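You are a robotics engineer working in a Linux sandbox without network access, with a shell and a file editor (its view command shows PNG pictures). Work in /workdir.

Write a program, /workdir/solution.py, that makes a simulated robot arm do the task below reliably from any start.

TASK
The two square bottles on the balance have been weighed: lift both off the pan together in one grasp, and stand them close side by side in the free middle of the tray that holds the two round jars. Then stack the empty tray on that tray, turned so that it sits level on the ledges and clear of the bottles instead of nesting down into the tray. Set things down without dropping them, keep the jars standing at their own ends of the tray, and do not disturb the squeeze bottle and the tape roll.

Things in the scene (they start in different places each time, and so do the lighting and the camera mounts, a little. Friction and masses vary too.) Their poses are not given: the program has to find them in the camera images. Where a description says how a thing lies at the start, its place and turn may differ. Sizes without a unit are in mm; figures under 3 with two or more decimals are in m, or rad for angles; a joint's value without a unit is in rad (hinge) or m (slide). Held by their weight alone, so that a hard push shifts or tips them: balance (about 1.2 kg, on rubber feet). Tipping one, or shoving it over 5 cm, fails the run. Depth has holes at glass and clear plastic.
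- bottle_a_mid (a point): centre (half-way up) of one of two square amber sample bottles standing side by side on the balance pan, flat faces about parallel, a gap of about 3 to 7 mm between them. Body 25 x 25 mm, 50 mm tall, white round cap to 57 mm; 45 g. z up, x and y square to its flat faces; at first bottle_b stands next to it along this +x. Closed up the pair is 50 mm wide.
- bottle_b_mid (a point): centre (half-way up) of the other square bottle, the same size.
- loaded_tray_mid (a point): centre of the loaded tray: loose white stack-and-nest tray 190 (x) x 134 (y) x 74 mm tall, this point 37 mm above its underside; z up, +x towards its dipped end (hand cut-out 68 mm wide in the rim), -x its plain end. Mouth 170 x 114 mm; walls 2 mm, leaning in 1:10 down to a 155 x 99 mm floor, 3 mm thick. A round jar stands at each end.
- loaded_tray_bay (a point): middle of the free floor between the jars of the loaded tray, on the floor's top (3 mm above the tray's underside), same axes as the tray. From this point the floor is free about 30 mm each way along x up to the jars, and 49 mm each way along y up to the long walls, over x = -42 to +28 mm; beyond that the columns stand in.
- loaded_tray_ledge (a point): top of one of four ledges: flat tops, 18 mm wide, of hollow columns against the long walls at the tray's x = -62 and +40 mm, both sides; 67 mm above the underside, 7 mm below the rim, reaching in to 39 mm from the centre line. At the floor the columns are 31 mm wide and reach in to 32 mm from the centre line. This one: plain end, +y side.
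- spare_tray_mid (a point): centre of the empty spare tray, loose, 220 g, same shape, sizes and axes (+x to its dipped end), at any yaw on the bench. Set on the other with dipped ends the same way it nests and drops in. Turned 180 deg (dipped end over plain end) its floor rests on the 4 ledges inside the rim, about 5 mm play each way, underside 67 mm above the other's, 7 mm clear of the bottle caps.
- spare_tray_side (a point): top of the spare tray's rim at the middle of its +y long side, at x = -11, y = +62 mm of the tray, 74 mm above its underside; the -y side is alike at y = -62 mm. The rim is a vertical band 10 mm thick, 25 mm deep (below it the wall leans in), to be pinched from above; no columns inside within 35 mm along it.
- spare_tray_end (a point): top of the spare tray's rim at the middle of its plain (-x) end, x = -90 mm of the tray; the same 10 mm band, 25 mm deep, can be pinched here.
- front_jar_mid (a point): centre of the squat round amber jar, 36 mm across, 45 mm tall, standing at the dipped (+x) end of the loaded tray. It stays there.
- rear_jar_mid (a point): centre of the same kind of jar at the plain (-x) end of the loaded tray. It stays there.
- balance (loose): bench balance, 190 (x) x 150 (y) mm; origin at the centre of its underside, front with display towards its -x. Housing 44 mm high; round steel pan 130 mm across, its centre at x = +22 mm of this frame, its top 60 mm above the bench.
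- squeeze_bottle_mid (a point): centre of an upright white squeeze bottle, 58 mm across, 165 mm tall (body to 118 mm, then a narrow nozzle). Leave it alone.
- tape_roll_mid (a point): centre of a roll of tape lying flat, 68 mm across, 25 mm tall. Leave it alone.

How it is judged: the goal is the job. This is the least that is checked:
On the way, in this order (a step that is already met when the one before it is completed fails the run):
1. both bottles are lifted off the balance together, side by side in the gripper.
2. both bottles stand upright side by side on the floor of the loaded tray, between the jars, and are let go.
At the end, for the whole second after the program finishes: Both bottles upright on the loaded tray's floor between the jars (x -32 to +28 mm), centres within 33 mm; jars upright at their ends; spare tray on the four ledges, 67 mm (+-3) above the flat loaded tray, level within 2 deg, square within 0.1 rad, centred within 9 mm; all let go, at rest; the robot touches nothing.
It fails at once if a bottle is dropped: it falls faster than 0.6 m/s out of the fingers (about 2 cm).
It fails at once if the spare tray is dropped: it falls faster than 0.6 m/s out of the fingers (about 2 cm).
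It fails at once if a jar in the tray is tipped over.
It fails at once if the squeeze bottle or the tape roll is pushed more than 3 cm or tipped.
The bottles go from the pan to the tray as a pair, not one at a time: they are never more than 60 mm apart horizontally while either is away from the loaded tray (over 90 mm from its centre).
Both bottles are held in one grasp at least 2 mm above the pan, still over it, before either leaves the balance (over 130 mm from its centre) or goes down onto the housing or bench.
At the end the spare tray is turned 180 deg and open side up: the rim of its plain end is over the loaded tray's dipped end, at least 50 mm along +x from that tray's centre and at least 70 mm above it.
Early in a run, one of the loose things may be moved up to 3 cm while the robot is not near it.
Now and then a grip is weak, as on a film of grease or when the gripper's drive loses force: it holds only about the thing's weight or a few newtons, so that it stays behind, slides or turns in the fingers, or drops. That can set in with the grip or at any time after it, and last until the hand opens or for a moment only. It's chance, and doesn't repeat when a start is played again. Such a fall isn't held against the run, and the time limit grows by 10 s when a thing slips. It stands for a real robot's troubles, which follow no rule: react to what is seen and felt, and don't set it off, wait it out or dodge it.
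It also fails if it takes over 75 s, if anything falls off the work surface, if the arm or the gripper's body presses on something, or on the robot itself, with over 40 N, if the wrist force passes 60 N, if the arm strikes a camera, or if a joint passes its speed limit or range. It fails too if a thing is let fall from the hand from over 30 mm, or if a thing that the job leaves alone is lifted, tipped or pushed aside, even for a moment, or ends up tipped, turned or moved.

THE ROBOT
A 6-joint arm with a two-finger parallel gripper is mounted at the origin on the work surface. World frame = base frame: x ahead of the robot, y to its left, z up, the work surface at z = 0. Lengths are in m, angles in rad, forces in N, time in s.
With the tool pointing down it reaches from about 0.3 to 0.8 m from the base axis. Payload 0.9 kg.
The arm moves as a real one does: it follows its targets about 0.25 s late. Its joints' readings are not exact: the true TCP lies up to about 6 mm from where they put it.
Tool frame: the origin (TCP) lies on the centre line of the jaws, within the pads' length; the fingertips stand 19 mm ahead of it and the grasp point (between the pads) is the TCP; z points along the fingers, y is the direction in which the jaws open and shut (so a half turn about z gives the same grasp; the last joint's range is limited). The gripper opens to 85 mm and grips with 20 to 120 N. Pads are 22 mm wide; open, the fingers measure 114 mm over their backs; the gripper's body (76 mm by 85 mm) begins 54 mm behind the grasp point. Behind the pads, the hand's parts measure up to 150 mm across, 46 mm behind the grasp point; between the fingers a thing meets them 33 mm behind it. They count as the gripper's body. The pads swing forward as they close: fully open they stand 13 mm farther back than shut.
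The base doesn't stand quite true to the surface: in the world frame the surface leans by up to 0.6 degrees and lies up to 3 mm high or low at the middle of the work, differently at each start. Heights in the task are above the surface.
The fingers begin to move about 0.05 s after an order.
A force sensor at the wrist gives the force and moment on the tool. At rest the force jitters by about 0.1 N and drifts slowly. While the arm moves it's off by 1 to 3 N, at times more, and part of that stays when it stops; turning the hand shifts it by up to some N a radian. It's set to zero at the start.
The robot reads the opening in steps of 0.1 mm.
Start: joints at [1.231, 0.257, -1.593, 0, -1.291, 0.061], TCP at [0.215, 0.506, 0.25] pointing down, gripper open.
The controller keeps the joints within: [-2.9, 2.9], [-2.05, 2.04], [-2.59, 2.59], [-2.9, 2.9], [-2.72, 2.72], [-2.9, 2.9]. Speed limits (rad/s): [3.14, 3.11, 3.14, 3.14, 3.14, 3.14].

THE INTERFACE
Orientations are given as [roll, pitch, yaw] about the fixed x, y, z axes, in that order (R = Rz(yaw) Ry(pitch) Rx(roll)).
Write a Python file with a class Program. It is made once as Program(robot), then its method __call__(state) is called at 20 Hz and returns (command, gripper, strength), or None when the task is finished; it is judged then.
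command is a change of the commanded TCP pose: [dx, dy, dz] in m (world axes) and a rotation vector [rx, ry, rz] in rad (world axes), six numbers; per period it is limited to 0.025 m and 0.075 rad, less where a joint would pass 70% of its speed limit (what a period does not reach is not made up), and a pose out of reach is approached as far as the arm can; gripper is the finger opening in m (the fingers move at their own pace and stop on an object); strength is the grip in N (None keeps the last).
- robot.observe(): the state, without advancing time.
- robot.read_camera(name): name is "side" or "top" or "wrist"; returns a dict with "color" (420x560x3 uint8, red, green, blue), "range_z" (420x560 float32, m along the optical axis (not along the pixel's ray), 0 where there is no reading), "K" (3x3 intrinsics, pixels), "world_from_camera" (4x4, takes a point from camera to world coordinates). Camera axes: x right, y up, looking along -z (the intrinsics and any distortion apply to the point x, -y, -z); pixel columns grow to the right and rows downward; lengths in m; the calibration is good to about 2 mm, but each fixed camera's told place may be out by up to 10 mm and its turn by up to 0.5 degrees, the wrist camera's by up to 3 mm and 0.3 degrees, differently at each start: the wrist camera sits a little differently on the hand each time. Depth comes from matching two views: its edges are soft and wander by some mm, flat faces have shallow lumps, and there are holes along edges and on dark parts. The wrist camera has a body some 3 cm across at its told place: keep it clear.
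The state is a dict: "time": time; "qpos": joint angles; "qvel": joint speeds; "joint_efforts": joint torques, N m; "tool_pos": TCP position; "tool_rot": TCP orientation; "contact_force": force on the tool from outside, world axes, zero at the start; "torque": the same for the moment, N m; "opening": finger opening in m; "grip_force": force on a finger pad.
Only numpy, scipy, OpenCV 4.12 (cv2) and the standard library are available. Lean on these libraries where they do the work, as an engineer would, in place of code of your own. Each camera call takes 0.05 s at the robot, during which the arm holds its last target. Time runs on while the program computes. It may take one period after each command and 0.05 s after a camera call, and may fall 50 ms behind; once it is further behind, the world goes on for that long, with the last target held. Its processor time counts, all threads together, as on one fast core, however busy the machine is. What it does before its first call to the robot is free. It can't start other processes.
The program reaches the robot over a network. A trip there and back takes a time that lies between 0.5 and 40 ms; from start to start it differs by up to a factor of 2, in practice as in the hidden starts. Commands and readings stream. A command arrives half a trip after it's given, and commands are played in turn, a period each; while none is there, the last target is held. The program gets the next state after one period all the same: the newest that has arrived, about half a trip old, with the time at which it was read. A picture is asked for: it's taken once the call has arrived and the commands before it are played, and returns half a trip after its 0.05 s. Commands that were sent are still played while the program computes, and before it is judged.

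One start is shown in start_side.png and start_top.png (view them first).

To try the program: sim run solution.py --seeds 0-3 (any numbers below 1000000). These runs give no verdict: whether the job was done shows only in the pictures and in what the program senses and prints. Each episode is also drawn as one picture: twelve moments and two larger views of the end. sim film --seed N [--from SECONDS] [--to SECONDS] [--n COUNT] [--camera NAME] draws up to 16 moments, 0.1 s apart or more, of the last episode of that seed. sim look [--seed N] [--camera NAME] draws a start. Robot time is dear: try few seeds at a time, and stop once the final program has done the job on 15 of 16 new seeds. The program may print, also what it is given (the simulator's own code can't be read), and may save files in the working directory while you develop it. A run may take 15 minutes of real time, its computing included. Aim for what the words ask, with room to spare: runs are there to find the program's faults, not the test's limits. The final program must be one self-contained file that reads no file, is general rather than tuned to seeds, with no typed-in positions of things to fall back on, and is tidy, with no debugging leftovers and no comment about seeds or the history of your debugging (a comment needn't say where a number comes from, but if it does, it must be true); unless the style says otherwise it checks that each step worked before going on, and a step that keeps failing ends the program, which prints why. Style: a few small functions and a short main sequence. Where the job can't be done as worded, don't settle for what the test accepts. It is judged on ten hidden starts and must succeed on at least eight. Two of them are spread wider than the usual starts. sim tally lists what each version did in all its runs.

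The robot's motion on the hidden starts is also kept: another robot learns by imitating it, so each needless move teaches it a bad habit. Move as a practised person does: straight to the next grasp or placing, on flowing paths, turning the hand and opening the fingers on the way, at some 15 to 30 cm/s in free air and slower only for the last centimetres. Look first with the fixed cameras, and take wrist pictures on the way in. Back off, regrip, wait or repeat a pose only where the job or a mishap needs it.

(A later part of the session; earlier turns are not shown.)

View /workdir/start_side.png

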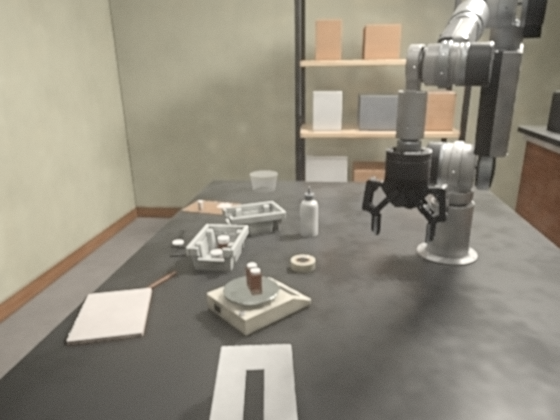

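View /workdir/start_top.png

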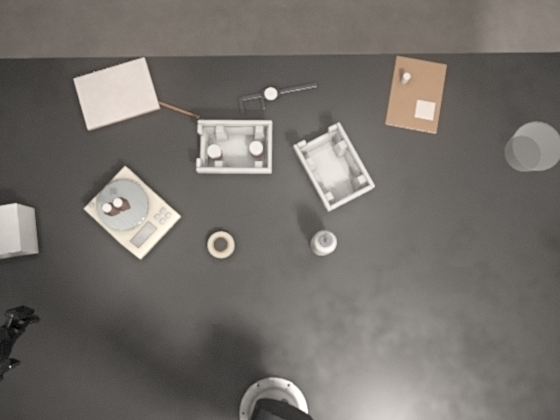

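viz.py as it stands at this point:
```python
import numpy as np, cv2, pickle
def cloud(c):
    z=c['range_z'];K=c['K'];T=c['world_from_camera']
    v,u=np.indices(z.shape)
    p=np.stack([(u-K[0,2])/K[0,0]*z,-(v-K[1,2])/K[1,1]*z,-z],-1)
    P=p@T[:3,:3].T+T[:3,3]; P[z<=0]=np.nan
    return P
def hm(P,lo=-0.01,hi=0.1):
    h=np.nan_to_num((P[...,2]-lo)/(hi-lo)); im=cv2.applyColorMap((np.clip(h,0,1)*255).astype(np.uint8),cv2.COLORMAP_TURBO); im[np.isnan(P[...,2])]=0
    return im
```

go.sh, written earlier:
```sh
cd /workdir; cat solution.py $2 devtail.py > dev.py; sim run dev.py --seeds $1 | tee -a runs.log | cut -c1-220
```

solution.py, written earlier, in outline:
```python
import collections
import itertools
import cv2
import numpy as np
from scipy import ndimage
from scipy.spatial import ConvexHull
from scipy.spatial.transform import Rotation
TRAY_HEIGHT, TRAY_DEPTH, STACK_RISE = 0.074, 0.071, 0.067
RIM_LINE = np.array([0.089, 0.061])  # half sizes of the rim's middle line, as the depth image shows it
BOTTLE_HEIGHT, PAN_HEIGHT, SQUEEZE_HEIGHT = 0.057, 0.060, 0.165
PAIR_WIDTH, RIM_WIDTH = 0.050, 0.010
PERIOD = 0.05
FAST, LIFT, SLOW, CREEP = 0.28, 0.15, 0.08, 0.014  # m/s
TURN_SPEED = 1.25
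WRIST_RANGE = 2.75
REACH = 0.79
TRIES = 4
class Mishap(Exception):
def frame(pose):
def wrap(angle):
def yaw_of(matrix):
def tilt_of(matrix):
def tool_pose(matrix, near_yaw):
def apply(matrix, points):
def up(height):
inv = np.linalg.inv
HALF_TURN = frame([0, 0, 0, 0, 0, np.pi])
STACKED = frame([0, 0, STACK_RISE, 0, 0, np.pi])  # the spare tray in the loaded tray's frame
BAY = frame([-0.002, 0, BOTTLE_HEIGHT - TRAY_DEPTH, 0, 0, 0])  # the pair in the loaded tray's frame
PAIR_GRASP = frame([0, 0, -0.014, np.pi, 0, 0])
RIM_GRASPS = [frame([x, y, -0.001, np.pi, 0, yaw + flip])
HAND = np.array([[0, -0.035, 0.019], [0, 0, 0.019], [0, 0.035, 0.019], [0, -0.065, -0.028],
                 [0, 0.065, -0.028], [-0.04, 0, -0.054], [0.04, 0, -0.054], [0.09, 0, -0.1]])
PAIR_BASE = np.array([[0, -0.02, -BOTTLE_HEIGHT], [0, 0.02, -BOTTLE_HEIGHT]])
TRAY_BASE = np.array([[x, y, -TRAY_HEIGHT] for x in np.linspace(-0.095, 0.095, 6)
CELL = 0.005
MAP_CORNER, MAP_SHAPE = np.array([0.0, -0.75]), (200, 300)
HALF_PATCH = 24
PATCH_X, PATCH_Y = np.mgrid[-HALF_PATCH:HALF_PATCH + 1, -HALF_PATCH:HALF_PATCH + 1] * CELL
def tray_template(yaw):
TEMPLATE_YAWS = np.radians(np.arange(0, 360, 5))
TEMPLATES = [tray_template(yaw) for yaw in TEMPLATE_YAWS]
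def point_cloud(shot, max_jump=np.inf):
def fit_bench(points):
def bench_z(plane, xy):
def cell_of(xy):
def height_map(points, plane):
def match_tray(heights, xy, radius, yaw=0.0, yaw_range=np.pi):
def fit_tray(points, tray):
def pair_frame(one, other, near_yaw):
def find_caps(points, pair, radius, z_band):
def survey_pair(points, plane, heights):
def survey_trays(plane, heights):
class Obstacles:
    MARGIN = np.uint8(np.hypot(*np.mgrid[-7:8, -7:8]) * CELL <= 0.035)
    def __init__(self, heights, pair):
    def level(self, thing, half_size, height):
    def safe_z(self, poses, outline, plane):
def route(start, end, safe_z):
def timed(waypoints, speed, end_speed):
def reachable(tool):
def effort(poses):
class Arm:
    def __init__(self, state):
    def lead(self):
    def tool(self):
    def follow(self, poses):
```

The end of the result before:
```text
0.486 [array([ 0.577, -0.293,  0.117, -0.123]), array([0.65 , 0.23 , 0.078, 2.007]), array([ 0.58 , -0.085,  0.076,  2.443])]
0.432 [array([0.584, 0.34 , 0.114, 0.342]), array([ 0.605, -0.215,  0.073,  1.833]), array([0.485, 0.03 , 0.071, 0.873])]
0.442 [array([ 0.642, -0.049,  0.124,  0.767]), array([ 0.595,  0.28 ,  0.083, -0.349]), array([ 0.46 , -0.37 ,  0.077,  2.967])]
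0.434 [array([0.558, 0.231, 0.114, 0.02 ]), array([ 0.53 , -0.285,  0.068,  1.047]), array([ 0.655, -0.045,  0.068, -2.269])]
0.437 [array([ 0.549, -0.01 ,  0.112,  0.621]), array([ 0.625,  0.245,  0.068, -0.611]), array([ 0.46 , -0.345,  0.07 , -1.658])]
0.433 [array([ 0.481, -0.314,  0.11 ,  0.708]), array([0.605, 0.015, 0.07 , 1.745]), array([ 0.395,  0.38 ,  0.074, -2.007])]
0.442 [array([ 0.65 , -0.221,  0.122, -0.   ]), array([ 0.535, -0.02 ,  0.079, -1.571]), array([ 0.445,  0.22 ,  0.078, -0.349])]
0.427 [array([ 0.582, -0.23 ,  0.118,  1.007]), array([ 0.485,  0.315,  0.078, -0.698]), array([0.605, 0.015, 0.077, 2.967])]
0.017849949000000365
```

```bash
cd /workdir; bash go.sh 0-1
```

```text
seed 0: ran (21.21 s, 0.28 s of it while the program computed)
  peaks (forces smoothed over 0.04 s; joint_speed as a share of its limit): {'wrist_N': 13.98, 'joint_speed': 0.32}
  printed:
     3.50 pair (array([ 0.5702, -0.3059,  0.1221]), array([ 0.5743, -0.2775,  0.1226]))
     3.82 pair (array([ 0.571 , -0.3076,  0.1224]), array([ 0.5758, -0.2781,  0.123 ]))
     4.18 pair (array([ 0.572 , -0.3084,  0.1227]), array([ 0.5759, -0.2792,  0.123 ]))
     5.50 grip 0.049147 43.67590069770813
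     7.60 held [[ 0.0008 -0.0111 -0.012 ]
     [ 0.0005  0.0131 -0.0117]] [ 0.6417  0.2341  0.0825  6.2822 -0.0042  2.0497]
     7.92 held [[ 0.0008 -0.0112 -0.012 ]
     [ 0.0005  0.013  -0.0117]] [ 0.6399  0.2359  0.0824  6.2806 -0.006   2.0549]
     8.43 held [[ 0.0007 -0.0112 -0.0121]
     [ 0.0006  0.0131 -0.0117]] [ 0.64    0.2355  0.0824  6.2803 -0.0055  2.0587]
     9.78 touch -0.0003033337033237285
    10.63 placed [[-0.002   0.011  -0.014 ]
     [-0.0023 -0.0131 -0.0141]] [ 0.6405  0.2353  0.0814  6.28   -0.0102  2.0625]
    12.69 spare [ 0.5788 -0.0911  0.0775  6.2505  0.0066  2.4547]
    13.00 spare [ 0.5794 -0.0919  0.0783  6.2571  0.0087  2.4475]
    13.46 spare [ 0.5792 -0.0943  0.0794  6.2664  0.0022  2.4564]
    14.72 grip 0.007973000000000001 81.46165609359741
    17.12 held [-0.0002 -0.0019 -0.0041  6.257   0.0147 -0.0167]
    17.43 held [-0.0002 -0.0022 -0.0045  6.2534  0.0187 -0.0187]
    18.74 touch 0.002370293538437207
    19.84 stacked [ 0.0002  0.0027  0.0004  6.2775 -0.0019 -0.001 ]
    id 35816
seed 1: ran (16.16 s, 0.33 s of it while the program computed)
  peaks (forces smoothed over 0.04 s; joint_speed as a share of its limit): {'wrist_N': 14.33, 'joint_speed': 0.31}
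  printed:
     1.98 pair (array([0.5618, 0.2135, 0.1183]), array([0.5618, 0.2422, 0.1186]))
     2.30 pair (array([0.5631, 0.2421, 0.1188]), array([0.5635, 0.2131, 0.1185]))
     2.66 pair (array([0.5646, 0.2418, 0.1189]), array([0.5647, 0.2126, 0.1187]))
     3.98 grip 0.049147 43.45619022846222
     6.08 held [[ 0.0004 -0.0138 -0.0127]
     [ 0.0009  0.0103 -0.0126]] [ 0.5366 -0.2887  0.074   0.0292 -0.0364  1.0197]
     6.38 held [[ 0.0004 -0.0137 -0.0127]
     [ 0.001   0.0103 -0.0125]] [ 0.537  -0.2907  0.0757  0.0046  0.0042  1.0261]
     6.90 held [[ 0.0006 -0.0137 -0.0126]
     [ 0.0009  0.0103 -0.0125]] [ 0.5372 -0.292   0.0756  0.0031  0.0016  1.022 ]
     8.21 touch 0.0005131343219005047
     9.06 placed [[-0.0031  0.0116 -0.0135]
     [-0.0025 -0.0127 -0.0136]] [ 0.5373 -0.2926  0.0757  0.0025  0.0052  1.0252]
    10.07 spare [ 0.6848 -0.0619  0.0744  6.2819 -0.005  -2.2619]
    10.38 spare [ 0.6849 -0.0609  0.0745  6.2831 -0.004  -2.2629]
    10.83 spare [ 0.6849 -0.0607  0.0745  0.0005 -0.0003 -2.2618]
    12.09 grip 0.008092 81.7026686668396
    13.44 held False
    13.75 held False
    14.01 held False
    14.27 held False
    14.53 held False
    14.79 held False
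    14.79 Stopped: target not seen
    id 34572
seed 0 drawn, picture: /workdir/pics/film_12_0.png
seed 1 drawn, picture: /workdir/pics/film_12_1.png
2 run
```

```bash
cd /workdir; cat > show.py <<'E'
from viz import *
import sys
d=pickle.load(open(f'data/r{sys.argv[1]}.pkl','rb')); t0,t1=float(sys.argv[2]),float(sys.argv[3])
ims=[]
for n,s,c in d['pics']:
    if t0<=s['time']<=t1:
        a=np.hstack([c['color'][...,::-1],hm(cloud(c),-.01,.2)]).copy(); cv2.putText(a,'%.2f'%s['time'],(5,20),0,.7,(0,255,255),2); ims.append(a)
ims=ims[:8]
if len(ims)%2: ims.append(ims[0]*0)
cv2.imwrite('m.png',cv2.resize(np.vstack([np.hstack(ims[i:i+2]) for i in range(0,len(ims),2)]),None,fx=.75,fy=.75,interpolation=cv2.INTER_AREA))
E
cat > lg.py <<'E'
import pickle,sys,numpy as np
np.set_printoptions(suppress=True,linewidth=200)
d=pickle.load(open(f'data/r{sys.argv[1]}.pkl','rb')); t0,t1=float(sys.argv[2]),float(sys.argv[3]); k=int(sys.argv[4]) if len(sys.argv)>4 else 1
for s,c,o,l in d['log'][::k]:
    if t0<=s['time']<=t1: print('%.2f'%s['time'],(s['tool_pos']*1e3).round(1),'cz %.1f'%(c[2]*1e3),s['contact_force'].round(1),s['torque'].round(2),'%.1f %.1f'%(s['opening']*1e3,s['grip_force']))
E
python3 show.py 34572 10.8 14; python3 lg.py 34572 11 14; python3 lg.py 35816 8.8 10.6;python3 lg.py 35816 14.3 16.3 2; python3 lg.py 35816 17.8 19.5
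```

View /workdir/m.png

View /workdir/pics/film_12_0.png

```text
11.04 [737.2 -91.9 122.9] cz 102.5 [-1.5 -0.8  0.5] [-0.01  0.   -0.01] 36.1 0.0
11.09 [738.  -91.9 120.1] cz 98.7 [-1.6 -1.   0.2] [-0.02  0.02  0.01] 36.1 0.0
11.14 [738.9 -91.9 117.5] cz 94.8 [-0.9 -0.4 -0.4] [-0.02  0.    0.  ] 36.1 0.0
11.19 [739.9 -91.9 114.9] cz 91.0 [-1.4 -0.2  0.7] [-0.    0.01  0.  ] 36.1 0.0
11.24 [741.  -91.9 112.3] cz 87.1 [-0.9  0.1  0.6] [-0.01 -0.01  0.  ] 36.1 0.0
11.29 [741.4 -91.9 108.9] cz 83.2 [-0.8 -0.3  0.5] [-0.01  0.    0.  ] 36.1 0.0
11.34 [741.2 -91.9 104.8] cz 80.0 [-1.   0.7  0.4] [-0.01  0.    0.01] 36.1 0.0
11.39 [740.9 -91.8 100.5] cz 77.4 [-0.5 -0.8 -0.5] [-0.02 -0.02 -0.01] 36.1 0.0
11.44 [740.6 -91.8  96.2] cz 75.5 [-1.2 -1.3 -0.5] [-0.02  0.01 -0.01] 36.1 0.0
11.49 [740.3 -91.8  92.1] cz 74.2 [-0.8 -0.7 -0.5] [-0.01 -0.01  0.  ] 36.1 0.0
11.54 [740.2 -91.8  88.3] cz 73.5 [-1.7 -0.7  0.1] [-0.    0.    0.01] 36.1 0.0
11.59 [740.  -91.8  85. ] cz 73.5 [-1.7 -0.3 -0.1] [-0.01 -0.    0.  ] 36.1 0.0
11.64 [739.9 -91.8  82. ] cz 73.5 [-1.1 -1.  -0.1] [-0.01 -0.01  0.  ] 36.1 0.0
11.69 [739.8 -91.8  79.7] cz 73.5 [-1.4 -0.6 -0.7] [-0.01  0.01  0.  ] 36.1 0.0
11.74 [739.8 -91.8  77.9] cz 73.5 [-0.6 -0.7 -0.1] [-0.02  0.01  0.01] 36.1 0.0
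11.79 [739.8 -91.8  76.7] cz 73.5 [-0.9 -0.4 -0.2] [-0.01  0.01 -0.01] 36.1 0.0
11.84 [739.8 -91.8  75.9] cz 73.5 [-1.2 -1.   0.3] [0.   0.01 0.01] 31.3 0.0
11.89 [739.9 -91.8  75.5] cz 73.5 [-0.9 -0.5  0.1] [-0.01 -0.   -0.01] 23.9 0.0
11.94 [739.9 -91.8  75.1] cz 73.5 [-0.9 -0.8  0.1] [-0.01 -0.   -0.  ] 16.4 0.0
11.99 [740.  -91.8  75. ] cz 73.5 [-2.1 -1.2 10.9] [ 0.11  0.28 -0.06] 9.2 31.2
12.04 [740.2 -91.8  75.2] cz 73.5 [-0.7 -0.6 11.9] [ 0.08  0.13 -0.02] 8.1 81.7
12.09 [740.2 -91.8  75.2] cz 74.7 [-0.6 -0.2 11.7] [ 0.2   0.11 -0.01] 8.1 81.7
12.14 [740.2 -91.8  75.2] cz 77.0 [-1.  -0.2 11.6] [ 0.16  0.11 -0.01] 8.1 81.7
12.19 [740.2 -91.8  75.1] cz 80.5 [-0.9 -0.4  9.3] [ 0.08  0.09 -0.02] 8.1 81.6
12.24 [740.2 -91.7  75.1] cz 85.2 [-1.1 -0.   7. ] [ 0.19  0.1  -0.02] 8.1 81.4
12.29 [740.1 -91.7  74.9] cz 91.0 [-0.6 -0.5  0.1] [0.06 0.06 0.  ] 9.6 16.2
12.34 [740.1 -91.7  74.9] cz 99.1 [-0.7 -1.1 -0.1] [-0.01  0.01 -0.  ] 9.6 13.0
12.39 [739.5 -91.6  74.9] cz 108.3 [ 0.2 -1.1 -0.5] [ 0.   -0.08 -0.02] 9.8 12.3
12.44 [738.  -91.4  75.5] cz 118.7 [-0.6 -1.  -1.1] [-0.05 -0.08 -0.  ] 9.8 12.0
12.49 [736.9 -91.2  78.2] cz 130.1 [-1.7 -0.4 -1.5] [-0.08 -0.06 -0.  ] 9.8 11.1
12.54 [736.9 -91.2  83.7] cz 141.6 [-1.8 -0.2 -1.2] [ 0.01  0.02 -0.  ] 9.8 9.1
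12.59 [737.5 -91.2  91.6] cz 152.1 [-0.6  0.8 -1.1] [ 0.03  0.07 -0.  ] 9.8 5.6
12.64 [738.4 -91.2 101. ] cz 160.3 [-0.7 -0.5  0.1] [-0.01 -0.    0.01] 4.2 0.0
12.69 [739.2 -91.3 111.4] cz 166.4 [-1.5 -0.4  0.7] [ 0.   -0.    0.01] 0.1 0.0
12.74 [739.4 -91.3 121.9] cz 170.2 [-1.7 -1.5  1.3] [-0.01 -0.01  0.01] 0.0 0.0
12.79 [739.1 -91.7 132. ] cz 171.9 [-1.  -0.6  0.8] [ 0.04 -0.01 -0.  ] 0.0 0.0
12.84 [737.8 -93.6 141.4] cz 172.4 [-0.2  0.9  0.9] [ 0.04 -0.03  0.02] 0.0 0.0
12.89 [735.7 -97.5 149.7] cz 172.8 [-0.1  0.4 -0.3] [ 0.04  0.02 -0.  ] 0.0 0.0
12.94 [ 733.6 -103.7  157.9] cz 173.3 [0.8 1.1 1.7] [ 0.05 -0.04  0.02] 0.0 0.0
12.99 [ 729.9 -111.6  163.8] cz 173.8 [ 0.4 -1.1  1.2] [ 0.04 -0.03  0.01] 0.0 0.0
13.04 [ 724.7 -120.7  167.7] cz 174.3 [-1.2  0.3  1.5] [ 0.03 -0.02  0.01] 0.0 0.0
13.09 [ 718.6 -130.7  170.5] cz 174.7 [-0.7  1.8  0.1] [ 0.01 -0.01  0.  ] 0.0 0.0
13.14 [ 711.7 -141.   172.5] cz 175.2 [-0.5  1.7  1.3] [-0.01  0.    0.01] 0.0 0.0
13.19 [ 704.8 -151.8  174. ] cz 175.7 [-1.2  0.5  0.8] [ 0.02 -0.   -0.  ] 0.0 0.0
13.24 [ 698.2 -162.9  175.2] cz 176.1 [0.9 0.4 0.1] [-0.01 -0.    0.  ] 0.0 0.0
13.29 [ 691.3 -174.2  176.1] cz 176.4 [0.  0.7 0. ] [0.   0.   0.01] 0.0 0.0
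13.34 [ 684.3 -185.5  176.9] cz 176.4 [ 0.6 -0.9 -0.7] [ 0.   -0.    0.01] 0.0 0.0
13.39 [ 677.2 -196.8  177.6] cz 176.3 [-1.2  0.9 -0.9] [-0.01  0.    0.01] 0.0 0.0
13.44 [ 669.9 -208.2  178.2] cz 176.0 [-2.  -1.4 -0.6] [0.   0.01 0.  ] 0.0 0.0
13.55 [ 654.4 -232.1  179.1] cz 175.4 [-1.1 -0.3  0.8] [-0.04  0.03 -0.  ] 0.0 0.0
13.60 [ 648.1 -241.6  179.4] cz 174.7 [-1.1 -1.6 -0.2] [-0.02  0.02  0.  ] 0.0 0.0
13.65 [ 642.7 -249.8  179.5] cz 173.9 [ 0.4 -0.4 -0.6] [-0.01  0.02  0.01] 0.0 0.0
13.70 [ 637.4 -257.5  179.4] cz 173.2 [-0.6 -0.8 -1.4] [-0.01 -0.01 -0.  ] 0.0 0.0
13.75 [ 632.  -265.2  179. ] cz 172.6 [ 0.8 -0.7  0.4] [-0.01  0.    0.01] 0.0 0.0
13.86 [ 620.8 -281.4  178. ] cz 172.1 [-0.3 -0.5 -1.3] [-0.04  0.02  0.01] 0.0 0.0
13.91 [ 616.4 -287.6  177.5] cz 171.8 [-0.3 -1.  -0.1] [-0.04  0.01  0.01] 0.0 0.0
13.96 [ 612.8 -292.8  176.8] cz 171.6 [-0.8  0.6  0.6] [-0.02  0.01  0.01] 0.0 0.0
8.83 [641.3 233.3 125.5] cz 87.0 [-5.8 -1.1 -1.3] [-0.05  0.21  0.01] 49.1 41.6
8.88 [641.2 233.3 119.9] cz 80.3 [-5.8 -1.2 -1.2] [-0.05  0.18 -0.  ] 49.1 41.6
8.93 [641.1 233.4 113.7] cz 74.2 [-7.1 -1.3 -0.5] [-0.05  0.19  0.01] 49.1 41.6
8.98 [640.9 233.4 107.2] cz 69.1 [-5.9 -1.7  0. ] [-0.05  0.19 -0.  ] 49.1 41.6
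9.03 [640.8 233.4 100.5] cz 65.1 [-5.5 -2.2  0.7] [-0.05  0.19  0.01] 49.1 41.6
9.08 [640.7 233.3  93.8] cz 62.1 [-6.6 -2.  -0.4] [-0.05  0.2  -0.01] 49.1 41.6
9.13 [640.6 233.3  87.4] cz 60.1 [-5.3 -1.6 -0.5] [-0.03  0.19 -0.  ] 49.1 41.6
9.18 [640.5 233.2  81.4] cz 58.7 [-5.5 -1.8 -0.9] [-0.07  0.17  0.  ] 49.1 41.6
9.23 [640.4 233.2  76.1] cz 58.0 [-5.8 -1.1 -1.7] [-0.05  0.19  0.  ] 49.1 41.6
9.28 [640.4 233.2  71.6] cz 57.3 [-5.3 -1.5 -1.2] [-0.06  0.17  0.02] 49.1 41.6
9.33 [640.3 233.2  68. ] cz 56.6 [-5.  -1.3 -1.7] [-0.04  0.18  0.01] 49.1 41.6
9.38 [640.4 233.1  65.1] cz 55.9 [-5.5 -1.3 -1.2] [-0.06  0.18 -0.  ] 49.1 41.6
9.43 [640.4 233.2  63. ] cz 55.2 [-5.8 -1.2 -0.8] [-0.06  0.2   0.01] 49.1 41.6
9.48 [640.5 233.2  61.4] cz 54.5 [-5.4 -1.5 -1. ] [-0.05  0.17  0.  ] 49.1 41.6
9.53 [640.6 233.2  60.1] cz 53.8 [-5.1 -1.4 -1.4] [-0.06  0.18  0.01] 49.1 41.6
9.58 [640.6 233.2  59.1] cz 53.1 [-5.6 -1.4 -0.9] [-0.04  0.19  0.01] 49.1 41.6
9.63 [640.6 233.3  58.1] cz 52.4 [-5.2 -1.5 -0.8] [-0.06  0.21  0.01] 49.1 41.6
9.68 [640.6 233.3  57.2] cz 51.8 [-5.4 -1.8 -0.8] [-0.06  0.18  0.01] 49.1 41.6
9.73 [640.6 233.3  56.3] cz 51.1 [-5.5 -1.6 -1.1] [-0.06  0.18 -0.01] 49.1 41.6
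9.78 [640.8 233.3  56.1] cz 54.6 [-7.2 -2.  10.9] [-0.11  0.32  0.01] 49.1 43.2
9.83 [641.1 233.4  56.1] cz 54.6 [-7.  -2.1 10.9] [-0.15  0.28  0.  ] 49.1 43.1
9.88 [641.2 233.5  55.5] cz 54.6 [-5.5 -1.7  0.8] [-0.05  0.19  0.02] 53.9 0.0
9.93 [640.9 233.4  54.5] cz 54.6 [-6.  -1.3  0.3] [-0.07  0.19  0.01] 59.5 0.0
9.98 [640.7 233.3  54.1] cz 54.6 [-5.9 -1.5 -0. ] [-0.06  0.2  -0.  ] 60.0 0.0
10.03 [640.7 233.3  54.1] cz 55.8 [-5.6 -1.5  0.2] [-0.07  0.2   0.01] 60.0 0.0
10.08 [640.7 233.3  54.1] cz 58.2 [-5.6 -1.4  0.3] [-0.08  0.2  -0.  ] 60.0 0.0
10.13 [640.7 233.3  54.1] cz 61.7 [-5.5 -1.6  0.3] [-0.06  0.18  0.  ] 60.0 0.0
10.18 [640.7 233.3  54.1] cz 66.4 [-5.6 -1.5  0.2] [-0.05  0.17 -0.01] 60.0 0.0
10.23 [640.6 233.2  54.1] cz 72.4 [-5.7 -1.3  0.4] [-0.05  0.17  0.01] 60.0 0.0
10.28 [639.8 232.9  54.1] cz 79.4 [-5.5 -1.7 -0.1] [-0.05  0.17  0.02] 60.0 0.0
10.33 [638.9 232.5  54.8] cz 86.5 [-5.2 -1.4 -0.7] [-0.06  0.17  0.01] 60.0 0.0
10.38 [638.2 232.2  57. ] cz 93.6 [-5.7 -1.2 -0.8] [-0.04  0.18  0.  ] 60.0 0.0
10.43 [637.7 232.   60.9] cz 100.7 [-5.4 -1.2 -0.8] [-0.06  0.19 -0.  ] 60.0 0.0
10.48 [638.1 232.2  66.6] cz 107.8 [-5.2 -1.4 -0.2] [-0.04  0.19 -0.  ] 60.0 0.0
10.53 [638.8 232.5  73.3] cz 114.9 [-5.1 -1.7  0.3] [-0.06  0.19  0.01] 60.0 0.0
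10.58 [639.5 232.8  80.4] cz 121.9 [-5.6 -1.5  0.6] [-0.04  0.16 -0.01] 60.0 0.0
14.32 [627.  -52.1  85.2] cz 79.5 [ 4.3 -9.2  0.2] [-0.33 -0.15 -0.1 ] 36.1 0.0
14.42 [627.  -52.3  82.4] cz 79.5 [ 4.8 -9.3  0. ] [-0.35 -0.15 -0.11] 36.1 0.0
14.52 [627.1 -52.6  81.2] cz 79.5 [ 4.5 -9.2  0.1] [-0.33 -0.15 -0.12] 23.9 0.0
14.62 [627.2 -52.9  80.9] cz 79.5 [ 2.4 -7.1 12.2] [-0.02  0.28 -0.06] 9.2 29.7
14.72 [627.3 -52.9  81. ] cz 80.7 [ 4.3 -7.5 13.8] [-0.07  0.03 -0.12] 8.0 81.5
14.82 [627.3 -52.9  81. ] cz 86.5 [ 4.2 -7.4 13.7] [-0.06  0.01 -0.11] 8.0 81.5
14.92 [627.3 -52.9  81. ] cz 97.0 [ 4.3 -7.5 13.7] [-0.07  0.02 -0.11] 8.0 81.5
15.02 [626.9 -53.   81.1] cz 114.4 [ 5.1 -9.8 -0.9] [-0.45 -0.24 -0.05] 8.0 79.6
15.12 [623.8 -52.8  84.5] cz 133.7 [ 3.8 -8.9 -3.9] [-0.19 -0.2  -0.1 ] 8.0 79.1
15.22 [624.3 -52.8  97.4] cz 149.1 [ 4.7 -9.1 -4. ] [-0.21 -0.26 -0.09] 8.0 79.1
15.32 [626.2 -52.8 115.8] cz 157.1 [ 3.8 -9.2 -3.2] [-0.21 -0.27 -0.09] 8.0 79.2
15.42 [626.7 -51.7 133.2] cz 159.2 [  4.4 -10.3  -0.8] [-0.25 -0.24 -0.12] 8.0 79.2
15.52 [626.4 -46.2 146. ] cz 161.1 [ 3.8 -9.4 -1.9] [-0.24 -0.25 -0.1 ] 8.0 79.1
15.62 [625.3 -37.4 153.5] cz 163.1 [ 7.  -8.7 -1.6] [-0.18 -0.26 -0.1 ] 8.0 79.2
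15.72 [624.2 -26.8 158.2] cz 165.0 [ 5.6 -7.6 -1.6] [-0.13 -0.24 -0.1 ] 8.0 79.2
15.82 [623.5 -15.3 162. ] cz 167.0 [ 5.6 -6.8 -2.4] [-0.09 -0.22 -0.07] 8.0 79.2
15.92 [623.   -3.4 165.3] cz 169.0 [ 6.6 -5.5 -3.7] [-0.06 -0.22 -0.07] 8.0 79.2
16.02 [622.    8.7 168.1] cz 170.9 [ 4.7 -5.9 -2.6] [-0.03 -0.21 -0.08] 8.0 79.2
16.12 [620.3  20.9 170.1] cz 172.9 [ 5.9 -4.4 -2. ] [ 0.   -0.15 -0.07] 8.0 79.2
16.22 [618.5  32.9 172.1] cz 174.8 [ 4.9 -4.2 -2.8] [ 0.04 -0.13 -0.03] 8.0 79.2
17.84 [586.2 207.3 183.5] cz 161.6 [-5.  -0.3 -2.4] [-0.08  0.38  0.03] 8.0 79.2
17.89 [585.9 209.3 182. ] cz 159.5 [-4.8  0.3 -2.4] [-0.06  0.36  0.03] 8.0 79.2
17.94 [585.8 210.8 179.9] cz 158.1 [-5.4 -0.5 -1.4] [-0.08  0.36  0.01] 8.0 79.2
17.99 [585.6 211.9 176.7] cz 157.1 [-5.8 -0.4 -2.4] [-0.09  0.35 -0.01] 8.0 79.2
18.04 [585.1 212.7 172.8] cz 156.4 [-5.5 -1.1 -2.4] [-0.1   0.38  0.01] 8.0 79.2
18.09 [584.4 213.2 168.9] cz 155.7 [-6.3 -1.5 -2.5] [-0.12  0.4   0.02] 8.0 79.2
18.14 [584.  213.6 165.6] cz 155.1 [-6.5 -1.5 -2.9] [-0.11  0.39  0.01] 8.0 79.2
18.19 [583.7 213.9 163. ] cz 154.4 [-6.4 -2.3 -3.3] [-0.13  0.4   0.  ] 8.0 79.2
18.24 [583.5 214.2 161. ] cz 153.7 [-6.5 -2.  -3.3] [-0.14  0.41 -0.02] 8.0 79.2
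18.29 [583.4 214.4 159.5] cz 153.0 [-5.  -1.5 -2.7] [-0.13  0.36  0.  ] 8.0 79.2
18.34 [583.4 214.6 158.3] cz 152.4 [-5.6 -1.8 -2.6] [-0.13  0.38  0.01] 8.0 79.2
18.39 [583.4 214.7 157.3] cz 151.7 [-5.5 -1.5 -2.2] [-0.13  0.39  0.01] 8.0 79.2
18.44 [583.3 214.9 156.4] cz 151.0 [-5.9 -1.3 -2.3] [-0.13  0.38  0.01] 8.0 79.2
18.49 [583.3 214.9 155.5] cz 150.3 [-5.5 -1.4 -2.4] [-0.11  0.37 -0.  ] 8.0 79.2
18.54 [583.2 215.  154.7] cz 149.7 [-5.7 -1.3 -2.1] [-0.12  0.37 -0.  ] 8.0 79.2
18.59 [583.2 215.  153.9] cz 149.0 [-5.9 -1.2 -2.2] [-0.13  0.38 -0.01] 8.0 79.2
18.64 [583.1 215.  153.2] cz 148.3 [-7.2 -1.5 -0.9] [-0.13  0.48  0.02] 8.0 79.5
18.69 [583.1 215.  152.6] cz 147.6 [-7.6 -1.9  0.3] [-0.13  0.44  0.01] 8.0 79.7
18.74 [583.3 215.1 152.2] cz 150.7 [-7.6 -2.1  1.4] [-0.11  0.36 -0.01] 8.0 79.8
18.79 [583.5 215.1 151.7] cz 150.7 [-7.2 -1.9  1.8] [-0.13  0.3  -0.02] 8.0 79.8
18.84 [583.7 215.2 151. ] cz 150.7 [-6.  -1.  -0.4] [-0.05  0.21 -0.02] 12.7 0.0
18.89 [583.6 215.2 150.5] cz 150.7 [-5.3 -1.5 -0. ] [-0.05  0.21  0.01] 20.0 0.0
18.94 [583.6 215.1 150.4] cz 150.7 [-5.2 -1.8  0.1] [-0.07  0.22  0.  ] 27.5 0.0
18.99 [583.6 215.1 150.4] cz 150.7 [-5.3 -1.8 -0. ] [-0.07  0.21  0.01] 33.6 0.0
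19.04 [583.6 215.1 150.4] cz 150.7 [-5.4 -1.8 -0.1] [-0.06  0.2   0.01] 34.0 0.0
19.09 [583.6 215.1 150.4] cz 151.9 [-5.3 -1.9 -0.2] [-0.07  0.2   0.  ] 34.0 0.0
19.14 [583.6 215.1 150.4] cz 154.4 [-5.5 -1.8 -0.1] [-0.07  0.2  -0.01] 34.0 0.0
19.19 [583.6 215.1 150.4] cz 158.2 [-5.3 -1.6 -0. ] [-0.07  0.22  0.01] 34.0 0.0
19.24 [583.5 215.1 150.5] cz 163.2 [-5.6 -1.5  0. ] [-0.06  0.19  0.  ] 34.0 0.0
19.29 [583.  214.9 150.4] cz 169.4 [-5.8 -1.7 -0.3] [-0.06  0.2   0.  ] 34.0 0.0
19.34 [582.2 214.5 150.4] cz 176.9 [-5.7 -1.6 -0.9] [-0.05  0.2   0.01] 34.0 0.0
19.39 [581.1 214.1 150.9] cz 184.4 [-5.9 -1.5 -1.3] [-0.07  0.23 -0.  ] 34.0 0.0
19.44 [580.8 213.9 153.5] cz 191.9 [-6.  -1.1 -1.3] [-0.07  0.21  0.01] 34.0 0.0
19.49 [581.2 214.1 158.2] cz 198.2 [-5.3 -1.6 -0.9] [-0.06  0.21  0.01] 34.0 0.0
```

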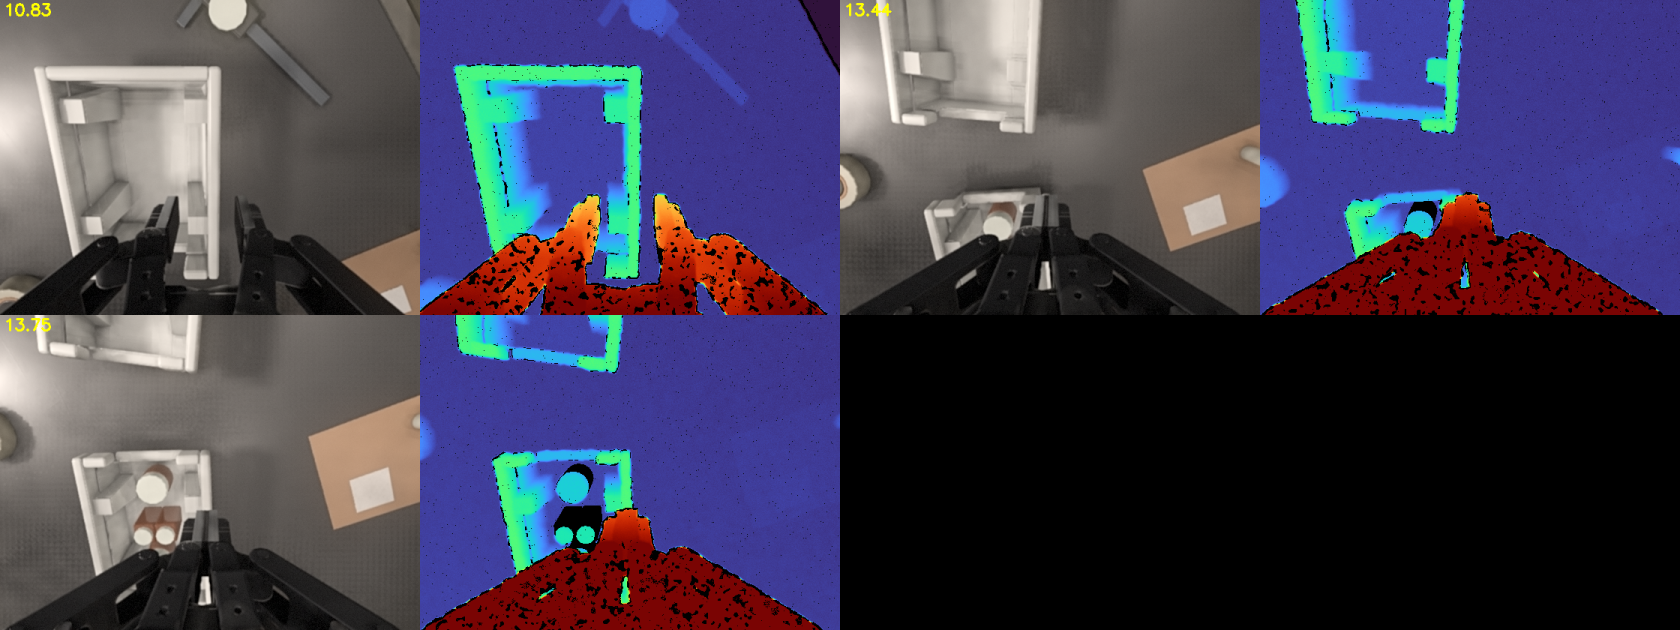

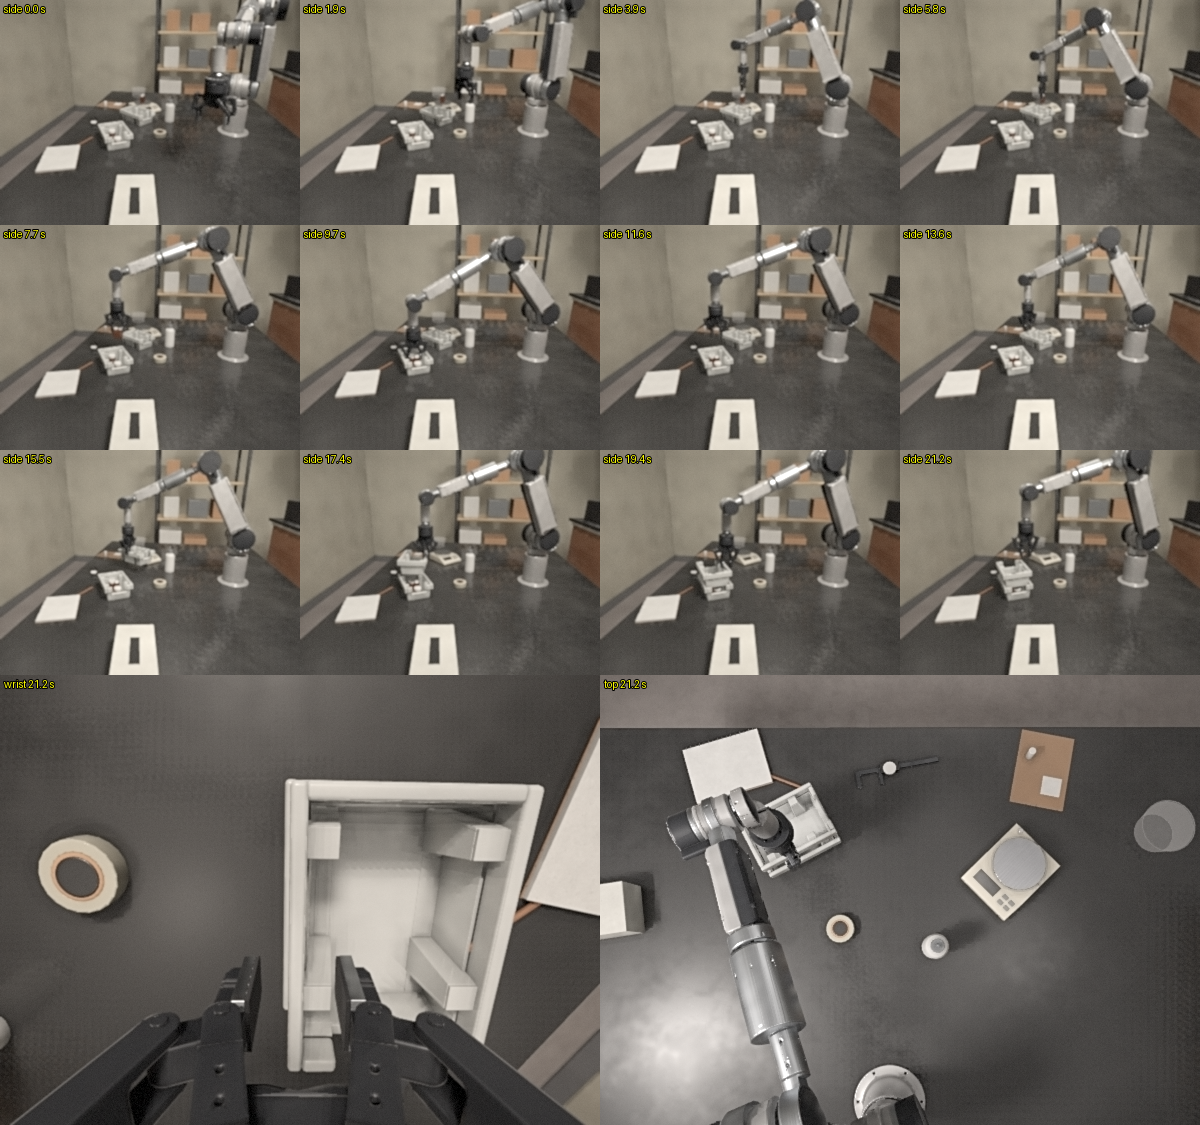

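```bash
cd /workdir; cat > t7.py <<'E'
from solution import *
import pickle,sys
np.set_printoptions(precision=4,suppress=True)
d=pickle.load(open('data/r35816.pkl','rb'))
s0=d['log'][0][0]; cft=inv(d['pics'][1][2]['world_from_camera'])@frame(np.r_[s0['tool_pos'],s0['tool_rot']])
L=frame([0.6405,0.2353,0.0814,0,0,2.0625]); S=frame([0.5792,-0.0943,0.0794,0,0,2.4564])
ims=[]
def proj(c,P):
    q=apply(inv(c['world_from_camera']),P);K=c['K'];return np.c_[K[0,2]+K[0,0]*q[:,0]/-q[:,2],K[1,2]-K[1,1]*q[:,1]/-q[:,2]]
for n,s,c in d['pics']:
    t=round(s['time'],2); tool=c['world_from_camera']@cft
    if n!='wrist' or t not in (10.63,17.43,19.84,13.46): continue
    T={10.63:L,13.46:S,17.43:tool@inv(RIM_GRASPS[3]),19.84:L@STACKED}[t]
    if t==17.43:
        T=max([tool@inv(g) for g in RIM_GRASPS],key=lambda T:(np.cos(yaw_of(T)-yaw_of(L@STACKED))>.5)*(fit_tray(point_cloud(c,.008),T) is not None))
    P=point_cloud(c,.008); T=fit_tray(P,T)
    im=cv2.resize(c['color'][...,::-1],None,fx=2,fy=2,interpolation=cv2.INTER_CUBIC).copy()
    q=apply(inv(T),P); r=q[(abs(q[:,2])<.003)&(abs(q[:,0])<.1)&(abs(q[:,1])<.075)]
    for u in proj(c,apply(T,r[::9])): cv2.circle(im,tuple(np.rint(u*2+.5).astype(int)),0,(0,160,0),-1)
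    for F,col in [(T,(0,0,255))]+([(L,(255,0,0))] if t==19.84 else []):
      for hx,hy in ((.095,.067),(.085,.057)):
        u=proj(c,apply(F,np.array([[hx,hy,-.001],[-hx,hy,-.001],[-hx,-hy,-.001],[hx,-hy,-.001]])))
        cv2.polylines(im,[np.rint((u*2+.5)*16).astype(np.int32)],True,col,1,cv2.LINE_AA,4)
    ims.append(im)
cv2.imwrite('m.png',np.vstack([np.hstack(ims[:2]),np.hstack(ims[2:])]))
E
python3 t7.py
```

View /workdir/m.png

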